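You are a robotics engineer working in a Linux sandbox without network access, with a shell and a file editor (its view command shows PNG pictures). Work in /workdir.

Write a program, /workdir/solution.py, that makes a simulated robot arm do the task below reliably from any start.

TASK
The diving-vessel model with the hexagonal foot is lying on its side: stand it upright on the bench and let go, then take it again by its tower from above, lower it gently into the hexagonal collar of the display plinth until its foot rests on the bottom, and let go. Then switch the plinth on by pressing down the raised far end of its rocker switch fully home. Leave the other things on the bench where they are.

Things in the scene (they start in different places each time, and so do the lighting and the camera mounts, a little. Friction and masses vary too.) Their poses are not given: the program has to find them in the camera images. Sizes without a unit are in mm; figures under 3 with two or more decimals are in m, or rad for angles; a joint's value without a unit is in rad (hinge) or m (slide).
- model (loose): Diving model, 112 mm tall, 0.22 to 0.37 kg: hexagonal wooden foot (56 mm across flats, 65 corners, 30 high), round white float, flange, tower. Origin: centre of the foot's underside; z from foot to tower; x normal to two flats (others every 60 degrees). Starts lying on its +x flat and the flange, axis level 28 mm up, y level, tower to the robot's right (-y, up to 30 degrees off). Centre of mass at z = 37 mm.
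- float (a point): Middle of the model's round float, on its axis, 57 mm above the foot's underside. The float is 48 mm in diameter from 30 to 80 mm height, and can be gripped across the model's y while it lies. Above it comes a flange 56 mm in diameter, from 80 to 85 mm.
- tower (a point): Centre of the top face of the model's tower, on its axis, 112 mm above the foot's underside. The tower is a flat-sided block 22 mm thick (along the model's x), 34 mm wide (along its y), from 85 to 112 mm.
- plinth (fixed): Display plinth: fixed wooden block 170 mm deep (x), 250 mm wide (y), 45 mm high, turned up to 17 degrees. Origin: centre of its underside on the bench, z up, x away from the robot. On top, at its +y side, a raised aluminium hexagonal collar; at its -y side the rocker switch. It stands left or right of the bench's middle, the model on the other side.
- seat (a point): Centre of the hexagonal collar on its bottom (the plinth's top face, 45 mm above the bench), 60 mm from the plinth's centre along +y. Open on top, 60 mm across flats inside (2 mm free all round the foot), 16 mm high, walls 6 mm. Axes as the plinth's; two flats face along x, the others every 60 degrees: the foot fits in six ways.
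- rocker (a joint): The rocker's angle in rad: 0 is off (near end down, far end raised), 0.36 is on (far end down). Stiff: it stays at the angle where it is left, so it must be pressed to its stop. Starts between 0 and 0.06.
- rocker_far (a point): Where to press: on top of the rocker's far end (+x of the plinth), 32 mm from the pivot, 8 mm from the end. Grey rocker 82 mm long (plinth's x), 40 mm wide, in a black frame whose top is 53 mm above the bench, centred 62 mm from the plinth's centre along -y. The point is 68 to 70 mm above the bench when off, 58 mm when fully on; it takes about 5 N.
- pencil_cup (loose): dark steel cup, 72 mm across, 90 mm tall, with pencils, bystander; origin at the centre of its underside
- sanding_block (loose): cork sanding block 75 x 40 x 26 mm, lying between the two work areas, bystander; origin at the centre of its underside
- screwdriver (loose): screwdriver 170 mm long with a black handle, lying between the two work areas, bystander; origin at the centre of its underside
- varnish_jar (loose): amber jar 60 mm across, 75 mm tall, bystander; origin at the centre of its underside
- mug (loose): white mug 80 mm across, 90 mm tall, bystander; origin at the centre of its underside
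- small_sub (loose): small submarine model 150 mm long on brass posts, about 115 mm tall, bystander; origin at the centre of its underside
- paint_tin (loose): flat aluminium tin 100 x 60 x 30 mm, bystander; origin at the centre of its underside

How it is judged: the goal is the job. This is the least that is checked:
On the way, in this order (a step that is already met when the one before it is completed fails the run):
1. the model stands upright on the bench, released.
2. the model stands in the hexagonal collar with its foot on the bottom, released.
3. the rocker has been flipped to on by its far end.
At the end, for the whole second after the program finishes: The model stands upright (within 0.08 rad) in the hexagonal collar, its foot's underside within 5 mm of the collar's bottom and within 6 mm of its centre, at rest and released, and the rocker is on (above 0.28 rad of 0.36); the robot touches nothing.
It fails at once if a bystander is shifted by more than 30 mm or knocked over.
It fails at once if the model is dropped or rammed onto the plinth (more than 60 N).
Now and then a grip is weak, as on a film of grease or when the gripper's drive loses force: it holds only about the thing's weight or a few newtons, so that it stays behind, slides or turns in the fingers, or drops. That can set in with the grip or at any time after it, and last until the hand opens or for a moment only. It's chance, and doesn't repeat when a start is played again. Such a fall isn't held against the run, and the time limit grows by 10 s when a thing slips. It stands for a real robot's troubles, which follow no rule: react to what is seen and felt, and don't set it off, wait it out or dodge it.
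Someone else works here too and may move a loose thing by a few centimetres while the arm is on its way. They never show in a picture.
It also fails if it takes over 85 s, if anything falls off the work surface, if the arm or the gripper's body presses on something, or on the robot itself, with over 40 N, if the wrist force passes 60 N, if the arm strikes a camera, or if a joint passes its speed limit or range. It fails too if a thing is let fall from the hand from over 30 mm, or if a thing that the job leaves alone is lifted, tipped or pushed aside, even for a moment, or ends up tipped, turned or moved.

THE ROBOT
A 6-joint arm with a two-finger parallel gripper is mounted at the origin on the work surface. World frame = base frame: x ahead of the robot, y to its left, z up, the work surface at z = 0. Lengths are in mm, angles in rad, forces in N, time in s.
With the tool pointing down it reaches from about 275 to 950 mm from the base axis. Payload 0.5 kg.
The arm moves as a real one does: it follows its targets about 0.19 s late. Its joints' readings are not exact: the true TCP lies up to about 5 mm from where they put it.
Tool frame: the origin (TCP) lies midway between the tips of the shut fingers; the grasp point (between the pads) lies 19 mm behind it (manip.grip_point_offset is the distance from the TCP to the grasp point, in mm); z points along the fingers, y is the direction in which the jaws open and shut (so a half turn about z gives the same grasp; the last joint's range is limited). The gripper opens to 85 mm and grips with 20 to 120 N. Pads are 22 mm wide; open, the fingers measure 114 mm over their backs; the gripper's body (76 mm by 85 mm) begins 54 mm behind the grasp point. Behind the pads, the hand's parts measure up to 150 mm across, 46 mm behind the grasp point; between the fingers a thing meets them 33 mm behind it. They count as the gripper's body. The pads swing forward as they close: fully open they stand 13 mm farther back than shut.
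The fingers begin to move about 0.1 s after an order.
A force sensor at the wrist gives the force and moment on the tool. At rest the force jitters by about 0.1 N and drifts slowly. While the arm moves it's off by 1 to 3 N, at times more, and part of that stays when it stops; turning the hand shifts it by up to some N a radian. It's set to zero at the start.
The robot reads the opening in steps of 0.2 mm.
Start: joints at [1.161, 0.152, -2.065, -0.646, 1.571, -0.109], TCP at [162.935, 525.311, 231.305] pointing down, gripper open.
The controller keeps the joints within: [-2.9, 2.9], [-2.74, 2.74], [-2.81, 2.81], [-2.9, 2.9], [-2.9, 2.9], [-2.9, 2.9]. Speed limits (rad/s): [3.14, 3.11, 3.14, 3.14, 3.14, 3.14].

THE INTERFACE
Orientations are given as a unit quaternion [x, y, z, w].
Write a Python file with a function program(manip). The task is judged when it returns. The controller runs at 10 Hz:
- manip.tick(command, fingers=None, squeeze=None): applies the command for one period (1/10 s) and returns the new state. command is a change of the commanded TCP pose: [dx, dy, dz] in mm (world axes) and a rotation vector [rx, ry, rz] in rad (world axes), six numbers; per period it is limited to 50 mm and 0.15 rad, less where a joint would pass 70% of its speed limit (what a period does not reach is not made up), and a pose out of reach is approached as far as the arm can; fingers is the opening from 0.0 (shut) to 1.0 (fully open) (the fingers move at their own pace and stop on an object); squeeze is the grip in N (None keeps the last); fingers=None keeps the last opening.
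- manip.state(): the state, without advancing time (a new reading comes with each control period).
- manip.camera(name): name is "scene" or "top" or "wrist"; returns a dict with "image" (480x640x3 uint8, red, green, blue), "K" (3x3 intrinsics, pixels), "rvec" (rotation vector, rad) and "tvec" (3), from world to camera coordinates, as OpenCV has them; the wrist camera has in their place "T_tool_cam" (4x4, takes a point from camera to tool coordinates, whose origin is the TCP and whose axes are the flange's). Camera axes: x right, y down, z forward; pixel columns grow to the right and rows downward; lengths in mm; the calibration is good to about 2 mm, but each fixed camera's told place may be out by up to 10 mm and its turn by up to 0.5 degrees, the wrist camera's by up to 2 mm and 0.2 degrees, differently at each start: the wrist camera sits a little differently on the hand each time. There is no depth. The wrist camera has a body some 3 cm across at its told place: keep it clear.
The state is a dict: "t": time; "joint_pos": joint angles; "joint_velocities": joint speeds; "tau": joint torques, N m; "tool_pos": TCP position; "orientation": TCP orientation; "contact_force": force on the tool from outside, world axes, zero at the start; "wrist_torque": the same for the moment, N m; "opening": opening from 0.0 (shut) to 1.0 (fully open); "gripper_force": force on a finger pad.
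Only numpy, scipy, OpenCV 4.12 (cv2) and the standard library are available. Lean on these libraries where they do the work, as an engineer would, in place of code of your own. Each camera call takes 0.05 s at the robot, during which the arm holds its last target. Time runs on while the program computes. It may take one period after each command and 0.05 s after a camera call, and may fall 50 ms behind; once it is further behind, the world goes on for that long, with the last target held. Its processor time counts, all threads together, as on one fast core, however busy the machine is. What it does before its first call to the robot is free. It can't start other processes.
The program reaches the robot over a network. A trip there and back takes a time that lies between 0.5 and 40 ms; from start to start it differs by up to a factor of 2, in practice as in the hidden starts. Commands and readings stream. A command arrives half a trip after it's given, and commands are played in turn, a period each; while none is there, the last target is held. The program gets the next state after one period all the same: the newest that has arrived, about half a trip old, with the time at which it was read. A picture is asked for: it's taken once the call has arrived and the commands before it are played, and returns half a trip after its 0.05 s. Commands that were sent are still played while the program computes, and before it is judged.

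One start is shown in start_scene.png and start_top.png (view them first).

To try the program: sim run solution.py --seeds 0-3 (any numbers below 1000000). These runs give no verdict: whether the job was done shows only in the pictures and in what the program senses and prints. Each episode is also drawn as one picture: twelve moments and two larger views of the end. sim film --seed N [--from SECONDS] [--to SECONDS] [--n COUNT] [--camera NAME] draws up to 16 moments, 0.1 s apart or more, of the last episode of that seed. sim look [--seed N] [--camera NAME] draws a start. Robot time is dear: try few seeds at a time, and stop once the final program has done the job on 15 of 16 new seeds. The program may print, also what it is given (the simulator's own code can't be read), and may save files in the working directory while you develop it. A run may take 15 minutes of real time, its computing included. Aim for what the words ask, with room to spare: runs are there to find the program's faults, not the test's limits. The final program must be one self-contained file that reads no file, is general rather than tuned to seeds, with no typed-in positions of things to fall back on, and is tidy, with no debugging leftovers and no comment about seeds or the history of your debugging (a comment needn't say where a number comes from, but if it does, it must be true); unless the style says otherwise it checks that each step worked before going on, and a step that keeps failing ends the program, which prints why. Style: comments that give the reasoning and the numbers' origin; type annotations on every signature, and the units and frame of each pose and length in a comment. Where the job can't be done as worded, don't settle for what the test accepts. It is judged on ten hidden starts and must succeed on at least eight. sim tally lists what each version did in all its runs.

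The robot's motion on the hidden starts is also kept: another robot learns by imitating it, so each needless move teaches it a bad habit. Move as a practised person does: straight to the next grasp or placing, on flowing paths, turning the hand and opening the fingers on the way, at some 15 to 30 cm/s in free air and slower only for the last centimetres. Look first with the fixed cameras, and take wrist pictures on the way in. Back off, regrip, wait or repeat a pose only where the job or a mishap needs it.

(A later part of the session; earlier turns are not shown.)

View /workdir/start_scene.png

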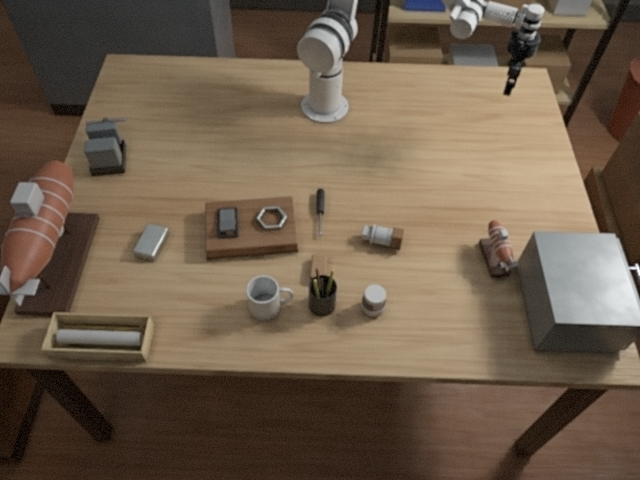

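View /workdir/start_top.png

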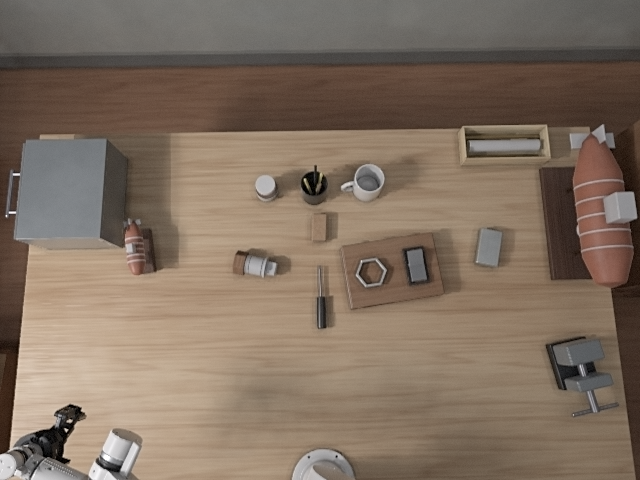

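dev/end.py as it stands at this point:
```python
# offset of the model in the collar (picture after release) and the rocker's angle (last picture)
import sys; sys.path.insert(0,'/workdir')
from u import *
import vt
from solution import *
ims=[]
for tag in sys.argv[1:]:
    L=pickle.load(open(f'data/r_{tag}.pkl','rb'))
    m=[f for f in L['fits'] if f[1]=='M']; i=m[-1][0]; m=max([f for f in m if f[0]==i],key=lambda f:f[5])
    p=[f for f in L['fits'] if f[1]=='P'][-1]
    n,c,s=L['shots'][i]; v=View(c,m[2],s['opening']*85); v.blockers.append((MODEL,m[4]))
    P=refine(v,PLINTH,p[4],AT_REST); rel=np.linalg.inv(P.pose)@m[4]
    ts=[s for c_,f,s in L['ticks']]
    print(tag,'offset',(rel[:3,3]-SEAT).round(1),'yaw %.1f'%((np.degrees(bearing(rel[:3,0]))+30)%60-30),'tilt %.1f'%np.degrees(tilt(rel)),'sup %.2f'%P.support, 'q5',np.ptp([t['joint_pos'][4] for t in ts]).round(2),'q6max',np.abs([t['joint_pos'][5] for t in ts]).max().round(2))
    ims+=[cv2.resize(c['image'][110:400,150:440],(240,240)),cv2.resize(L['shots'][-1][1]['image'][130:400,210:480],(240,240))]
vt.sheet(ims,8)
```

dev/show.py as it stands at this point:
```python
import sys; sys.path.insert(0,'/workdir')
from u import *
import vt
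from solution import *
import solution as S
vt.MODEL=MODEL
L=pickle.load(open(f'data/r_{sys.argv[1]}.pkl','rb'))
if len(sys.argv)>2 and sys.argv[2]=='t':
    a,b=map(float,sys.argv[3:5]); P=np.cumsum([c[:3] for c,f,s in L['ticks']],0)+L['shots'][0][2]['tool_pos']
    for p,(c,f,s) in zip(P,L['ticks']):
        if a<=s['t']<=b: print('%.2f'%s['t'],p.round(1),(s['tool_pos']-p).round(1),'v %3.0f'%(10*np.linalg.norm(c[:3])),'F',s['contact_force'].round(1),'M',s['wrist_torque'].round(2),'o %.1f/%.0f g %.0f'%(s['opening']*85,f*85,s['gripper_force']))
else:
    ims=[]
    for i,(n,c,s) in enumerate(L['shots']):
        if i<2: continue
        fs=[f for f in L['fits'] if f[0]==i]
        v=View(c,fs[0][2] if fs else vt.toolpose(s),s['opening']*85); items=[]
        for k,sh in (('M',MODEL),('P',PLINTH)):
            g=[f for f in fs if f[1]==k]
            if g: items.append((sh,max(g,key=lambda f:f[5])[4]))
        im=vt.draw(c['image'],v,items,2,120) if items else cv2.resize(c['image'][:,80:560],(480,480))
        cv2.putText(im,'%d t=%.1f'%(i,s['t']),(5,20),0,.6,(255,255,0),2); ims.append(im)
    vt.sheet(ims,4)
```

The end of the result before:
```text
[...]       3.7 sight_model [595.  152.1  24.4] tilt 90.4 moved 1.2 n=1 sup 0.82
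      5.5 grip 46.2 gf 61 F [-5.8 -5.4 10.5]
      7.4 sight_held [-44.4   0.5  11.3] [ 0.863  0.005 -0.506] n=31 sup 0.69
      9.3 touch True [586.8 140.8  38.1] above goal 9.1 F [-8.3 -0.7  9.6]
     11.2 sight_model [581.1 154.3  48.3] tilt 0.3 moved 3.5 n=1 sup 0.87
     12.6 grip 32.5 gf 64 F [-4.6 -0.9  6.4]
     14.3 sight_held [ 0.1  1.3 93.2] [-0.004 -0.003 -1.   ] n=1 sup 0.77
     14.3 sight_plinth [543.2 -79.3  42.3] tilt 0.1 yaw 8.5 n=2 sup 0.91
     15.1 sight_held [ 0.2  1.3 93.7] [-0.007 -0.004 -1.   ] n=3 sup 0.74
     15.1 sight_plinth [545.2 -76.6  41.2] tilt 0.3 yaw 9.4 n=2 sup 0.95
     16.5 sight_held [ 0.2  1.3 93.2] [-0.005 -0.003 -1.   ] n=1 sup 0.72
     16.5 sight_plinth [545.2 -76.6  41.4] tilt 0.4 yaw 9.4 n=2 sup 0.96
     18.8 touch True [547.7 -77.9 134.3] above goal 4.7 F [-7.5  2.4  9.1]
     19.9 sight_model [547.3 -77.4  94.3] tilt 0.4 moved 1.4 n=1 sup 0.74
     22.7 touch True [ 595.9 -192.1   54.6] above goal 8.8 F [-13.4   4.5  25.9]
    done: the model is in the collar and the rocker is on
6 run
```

```bash
cd /workdir; python3 dev/end.py 06273 68399 87564 30896 62598 40597 51976 85269 36215 43199; cp pics/a.png pics/b.png; python3 dev/show.py 43199; python3 dev/show.py 43199 t 14 19; python3 dev/show.py 51976 t 16.8 19.5
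```

View /workdir/pics/b.png

View /workdir/pics/a.png

```text
06273 offset [0.8 1.5 0.9] yaw -0.3 tilt 0.9 sup 0.94 q5 1.43 q6max 2.0
68399 offset [ 1.3 -0.4  1.1] yaw -0.8 tilt 0.7 sup 0.98 q5 1.55 q6max 1.96
87564 offset [0.5 1.  0.3] yaw 1.4 tilt 0.8 sup 0.88 q5 1.55 q6max 1.97
30896 offset [ 1.6 -0.4 -0.1] yaw -1.2 tilt 0.4 sup 0.95 q5 1.53 q6max 2.02
62598 offset [ 0.1  1.3 -0.4] yaw 0.5 tilt 0.6 sup 0.93 q5 1.53 q6max 1.97
40597 offset [ 0.5 -0.8 -0.1] yaw 0.2 tilt 0.8 sup 0.97 q5 1.51 q6max 2.18
51976 offset [ 1.6 -0.9 -0.5] yaw -2.2 tilt 0.5 sup 0.95 q5 1.53 q6max 1.79
85269 offset [1.3 1.3 0.7] yaw -0.5 tilt 0.9 sup 0.93 q5 1.47 q6max 1.57
36215 offset [ 0.9 -0.2 -0.6] yaw -0.9 tilt 0.5 sup 0.91 q5 1.52 q6max 1.61
43199 offset [ 1.3 -1.  -0.4] yaw -1.7 tilt 0.3 sup 0.95 q5 1.53 q6max 1.69
14.07 [556.7 -30.6 184.7] [ 7.8 44.2  2.7] v 213 F [-4.   1.6 -1.7] M [ 0.01 -0.01  0.04] o 32.5/0 g 63
14.26 [554.3 -49.1 184. ] [ 4.8 28.1  2.9] v 186 F [-4.2  0.  -3.5] M [-0.06 -0.    0.04] o 32.5/0 g 63
14.36 [552.3 -62.5 182. ] [ 4.9 29.4  4.5] v 137 F [-1.5  1.5 -2.6] M [ 0.04 -0.02  0.05] o 32.5/0 g 63
14.46 [550.6 -71.1 179. ] [ 4.8 24.   6.8] v  93 F [-2.2  0.5 -2.9] M [-0.02 -0.01  0.04] o 32.5/0 g 63
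14.56 [549.1 -74.8 174.9] [ 4.5 15.2 10.2] v  58 F [-1.3  0.9 -3. ] M [-0.05 -0.    0.04] o 32.5/0 g 63
14.66 [547.6 -76.4 170.4] [ 4.7  7.9 13.8] v  51 F [-3.2  0.5 -1.5] M [-0.05 -0.01  0.03] o 32.5/0 g 63
14.76 [546.  -78.  166.2] [ 4.5  4.8 13.5] v  47 F [-2.8  0.3 -2.8] M [-0.03 -0.02  0.04] o 32.5/0 g 63
14.86 [544.9 -79.2 162.7] [ 3.2  3.4 10.7] v  39 F [-2.6  0.1 -1.1] M [ 0.   -0.    0.04] o 32.5/0 g 63
14.96 [544.2 -79.8 159.8] [2.1 2.6 8.2] v  31 F [-2.3  1.  -3.1] M [ 0.   -0.01  0.05] o 32.5/0 g 63
15.13 [544.  -80.1 157.6] [0.7 1.3 4.5] v  22 F [-2.5  1.1 -2.3] M [-0.01 -0.01  0.04] o 32.5/0 g 63
15.23 [544.1 -79.9 156.4] [0.4 0.7 4.1] v  12 F [-3.1  0.8 -2.6] M [-0.01 -0.02  0.04] o 32.5/0 g 63
15.33 [544.6 -79.5 156.6] [-0.1  0.   2.4] v   7 F [-3.1  0.5 -3.1] M [-0.01 -0.01  0.04] o 32.5/0 g 63
15.43 [545.2 -78.8 157.7] [-0.8 -0.5  0. ] v  14 F [-2.8  0.6 -3. ] M [-0.   -0.02  0.04] o 32.5/0 g 63
15.53 [545.8 -78.2 159.2] [-1.4 -1.  -1.8] v  17 F [-2.9  0.6 -2.6] M [-0.01  0.    0.03] o 32.5/0 g 63
15.63 [546.2 -77.8 160.4] [-2.  -1.2 -3.3] v  14 F [-2.6  0.5 -1.7] M [-0.01 -0.04  0.03] o 32.5/0 g 63
15.73 [546.3 -77.6 160.8] [-3.2 -1.  -4.4] v   5 F [-2.9  0.9 -2.8] M [0.   0.   0.04] o 32.5/0 g 63
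15.83 [546.3 -77.6 160.8] [-2.2 -1.2 -3.5] v   0 F [-2.9  0.6 -2. ] M [-0.01 -0.03  0.04] o 32.5/0 g 63
15.93 [546.3 -77.6 160.8] [-1.2 -1.  -2.4] v   0 F [-2.6  0.7 -2.7] M [-0.01 -0.02  0.04] o 32.5/0 g 63
16.03 [546.3 -77.6 160.8] [-0.6 -0.4 -1.3] v   0 F [-3.1  0.3 -2.6] M [-0.01 -0.03  0.04] o 32.5/0 g 63
16.13 [546.3 -77.6 160.6] [-0.2  0.  -0.1] v   2 F [-2.8  1.  -2.8] M [ 0.   -0.03  0.03] o 32.5/0 g 63
16.23 [546.3 -77.6 159.8] [-0.1  0.2  1.1] v   8 F [-2.9  0.7 -2.8] M [-0.   -0.02  0.03] o 32.5/0 g 63
16.33 [546.3 -77.6 158.6] [0.  0.4 2.4] v  12 F [-3.   0.8 -2.6] M [-0.   -0.02  0.04] o 32.5/0 g 63
16.51 [546.3 -77.6 156.9] [0.2 0.5 4.2] v  17 F [-3.2  0.7 -2.7] M [-0.   -0.01  0.03] o 32.5/0 g 63
16.61 [546.4 -77.6 155.1] [1.  0.3 6.5] v  18 F [-2.8  0.6 -2.8] M [ 0.   -0.01  0.03] o 32.5/0 g 63
16.71 [545.8 -77.7 153.5] [2.3 0.2 7.5] v  17 F [-2.7  0.7 -2.6] M [-0.01 -0.01  0.04] o 32.5/0 g 63
16.81 [545.2 -77.7 152. ] [3.3 0.1 6.9] v  16 F [-2.5  0.4 -2.7] M [-0.01 -0.03  0.03] o 32.5/0 g 63
16.91 [544.7 -77.6 150.6] [3.2 0.1 5.9] v  15 F [-3.   0.4 -2.9] M [-0.01 -0.03  0.03] o 32.5/0 g 63
17.01 [544.5 -77.7 149.1] [2.  0.6 4.8] v  15 F [-2.8  0.1 -3.2] M [-0.   -0.01  0.03] o 32.5/0 g 63
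17.11 [544.9 -77.9 147.7] [0.8 1.  4.3] v  15 F [-2.5  0.7 -2.5] M [ 0.   -0.01  0.04] o 32.5/0 g 63
17.21 [545.3 -78.  146.2] [0.1 1.2 4.1] v  15 F [-3.3  0.7 -2.4] M [-0.   -0.01  0.04] o 32.5/0 g 63
17.31 [545.5 -78.2 144.8] [-0.   1.3  4. ] v  15 F [-2.8  0.  -3.1] M [ 0.   -0.01  0.04] o 32.5/0 g 63
17.41 [545.8 -78.3 143.3] [-0.1  1.4  3.8] v  15 F [-2.6  0.1 -2.3] M [-0.   -0.02  0.04] o 32.5/0 g 63
17.51 [546.  -78.4 141.9] [-0.   1.5  3.8] v  15 F [-2.8  0.5 -2.5] M [ 0.   -0.03  0.04] o 32.5/0 g 63
17.61 [546.1 -78.5 140.4] [-0.   1.3  3.7] v  15 F [-2.8  0.5 -2.4] M [-0.   -0.03  0.03] o 32.5/0 g 63
17.71 [546.2 -78.5 139. ] [0.  1.2 3.6] v  14 F [-2.8  0.4 -2.7] M [-0.   -0.03  0.03] o 32.5/0 g 63
17.81 [546.3 -78.5 137.9] [0.1 1.  3.4] v  12 F [-3.1  0.7 -2.5] M [ 0.   -0.03  0.04] o 32.5/0 g 63
17.91 [546.4 -78.4 136.9] [0.1 0.9 3. ] v  10 F [-3.1  0.7 -2.7] M [-0.   -0.02  0.04] o 32.5/0 g 63
18.01 [546.4 -78.4 136. ] [0.1 0.8 2.7] v   8 F [-2.8  0.4 -2.5] M [ 0.01 -0.02  0.04] o 32.5/0 g 63
18.11 [546.4 -78.3 135.3] [0.1 0.7 2.4] v   7 F [-3.   0.5 -2.9] M [ 0.   -0.02  0.04] o 32.5/0 g 63
18.21 [546.5 -78.2 134.6] [0.2 0.6 2.3] v   7 F [-3.1  0.8 -2.4] M [-0.   -0.02  0.04] o 32.5/0 g 63
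18.31 [546.5 -78.2 133.9] [0.2 0.5 2.3] v   7 F [-3.   1.1 -2.4] M [-0.   -0.02  0.04] o 32.5/0 g 63
18.41 [546.5 -78.1 133.1] [0.2 0.4 2.3] v   7 F [-2.9  0.5 -2.6] M [-0.01 -0.02  0.04] o 32.5/0 g 63
18.51 [546.5 -78.  132.4] [0.2 0.3 2.2] v   7 F [-3.1  0.9 -2.7] M [-0.   -0.02  0.04] o 32.5/0 g 63
18.61 [546.5 -77.9 131.7] [0.5 0.2 2.7] v   7 F [-4.4  1.7  2. ] M [0.13 0.34 0.01] o 32.5/0 g 63
18.71 [546.3 -77.8 130.9] [ 1.  -0.   3.4] v   8 F [-4.3  1.6  2.8] M [0.17 0.47 0.  ] o 32.5/0 g 64
18.81 [547.3 -77.9 134.3] [ 0.4 -0.1  0. ] v  35 F [-7.5  2.4  9.1] M [0.38 1.36 0.02] o 32.5/0 g 64
18.91 [547.3 -77.9 134.3] [ 0.4 -0.   0. ] v   0 F [-10.3   3.7  13.3] M [0.63 1.93 0.03] o 32.5/62 g 65
16.87 [582.2 274.8 160.8] [ 0.4 -1.7  9.6] v  39 F [-0.1 -3.  -2.8] M [-0.09  0.03  0.13] o 32.5/0 g 63
16.97 [582.1 275.2 157.7] [ 1.7 -0.6  9.5] v  31 F [-0.2 -4.3 -2.9] M [-0.09  0.02  0.13] o 32.5/0 g 63
17.14 [582.1 275.3 155.4] [2.  0.5 6.3] v  23 F [-0.1 -3.5 -3.3] M [-0.09  0.02  0.12] o 32.5/0 g 63
17.24 [582.1 275.3 153.7] [1.1 0.5 5.4] v  18 F [-0.3 -3.7 -3.3] M [-0.11  0.03  0.13] o 32.5/0 g 63
17.34 [581.6 275.  152.1] [1.4 0.8 5. ] v  17 F [-0.7 -3.3 -3.8] M [-0.09  0.02  0.12] o 32.5/0 g 63
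17.44 [581.4 274.8 150.6] [1.1 1.  4.4] v  14 F [-0.3 -3.5 -3.6] M [-0.09  0.03  0.13] o 32.5/0 g 63
17.54 [581.5 274.6 149.3] [0.5 0.9 3.9] v  14 F [ 0.  -4.  -3.7] M [-0.1   0.03  0.13] o 32.5/0 g 63
17.64 [581.5 274.5 147.9] [0.2 1.  3.7] v  14 F [-0.6 -3.6 -3.7] M [-0.1   0.02  0.12] o 32.5/0 g 63
17.74 [581.6 274.3 146.6] [0.1 1.2 3.6] v  14 F [-0.3 -3.9 -3.2] M [-0.1   0.03  0.13] o 32.5/0 g 63
17.84 [581.7 274.1 145.2] [-0.   1.3  3.6] v  14 F [-0.3 -3.7 -3.4] M [-0.11  0.02  0.13] o 32.5/0 g 63
17.94 [581.8 273.8 143.9] [-0.2  1.6  3.5] v  14 F [-0.2 -4.  -3.5] M [-0.1   0.03  0.12] o 32.5/0 g 63
18.04 [581.9 273.6 142.5] [-0.2  1.7  3.5] v  14 F [-0.  -4.  -3.4] M [-0.12  0.02  0.13] o 32.5/0 g 63
18.14 [582.  273.4 141.2] [-0.3  1.8  3.5] v  14 F [ 0.1 -4.1 -3.3] M [-0.1   0.03  0.14] o 32.5/0 g 63
18.24 [582.  273.2 139.8] [-0.3  1.8  3.5] v  14 F [-0.6 -3.9 -3.6] M [-0.09  0.04  0.13] o 32.5/0 g 63
18.34 [582.1 273.  138.6] [-0.4  1.9  3.4] v  13 F [-0.7 -4.3 -3.4] M [-0.1   0.04  0.14] o 32.5/0 g 63
18.44 [582.1 272.8 137.4] [-0.4  2.   3.2] v  11 F [-0.  -3.8 -3.3] M [-0.11  0.03  0.12] o 32.5/0 g 63
18.54 [582.2 272.7 136.5] [-0.5  2.   2.9] v  10 F [-0.3 -3.5 -3.4] M [-0.1   0.04  0.13] o 32.5/0 g 63
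18.64 [582.2 272.6 135.7] [-0.5  2.1  2.6] v   8 F [-0.4 -3.8 -3.2] M [-0.1   0.04  0.13] o 32.5/0 g 63
18.74 [582.3 272.5 135. ] [-0.4  1.9  2.3] v   7 F [-0.  -3.9 -3.3] M [-0.09  0.02  0.13] o 32.5/0 g 63
18.84 [582.2 272.5 134.2] [-0.1  1.2  2.2] v   7 F [-0.4 -3.6 -3. ] M [-0.1   0.04  0.14] o 32.5/0 g 63
18.94 [582.1 272.8 133.5] [0.2 0.6 2.2] v   8 F [-0.5 -3.6 -3.2] M [-0.11  0.04  0.13] o 32.5/0 g 63
19.04 [582.  273.  132.8] [0.4 0.2 2.2] v   8 F [-0.3 -3.3 -3.2] M [-0.1   0.04  0.14] o 32.5/0 g 63
19.14 [581.9 273.2 132. ] [ 0.5 -0.   2.2] v   8 F [-0.5 -3.6 -3.4] M [-0.09  0.03  0.13] o 32.5/0 g 63
19.24 [581.8 273.5 131.3] [ 0.6 -0.2  2.2] v   8 F [-0.9 -3.3 -1.4] M [-0.06  0.18  0.11] o 32.5/0 g 63
19.34 [581.6 273.7 130.6] [ 1.  -0.3  2.9] v   8 F [-2.6 -3.8  2.7] M [-0.3   0.78  0.05] o 32.5/0 g 63
19.44 [582.7 273.3 133.5] [ 0.3  0.1 -0.1] v  31 F [-4.2 -4.2  7.6] M [-0.49  1.27  0.02] o 32.5/0 g 64
```

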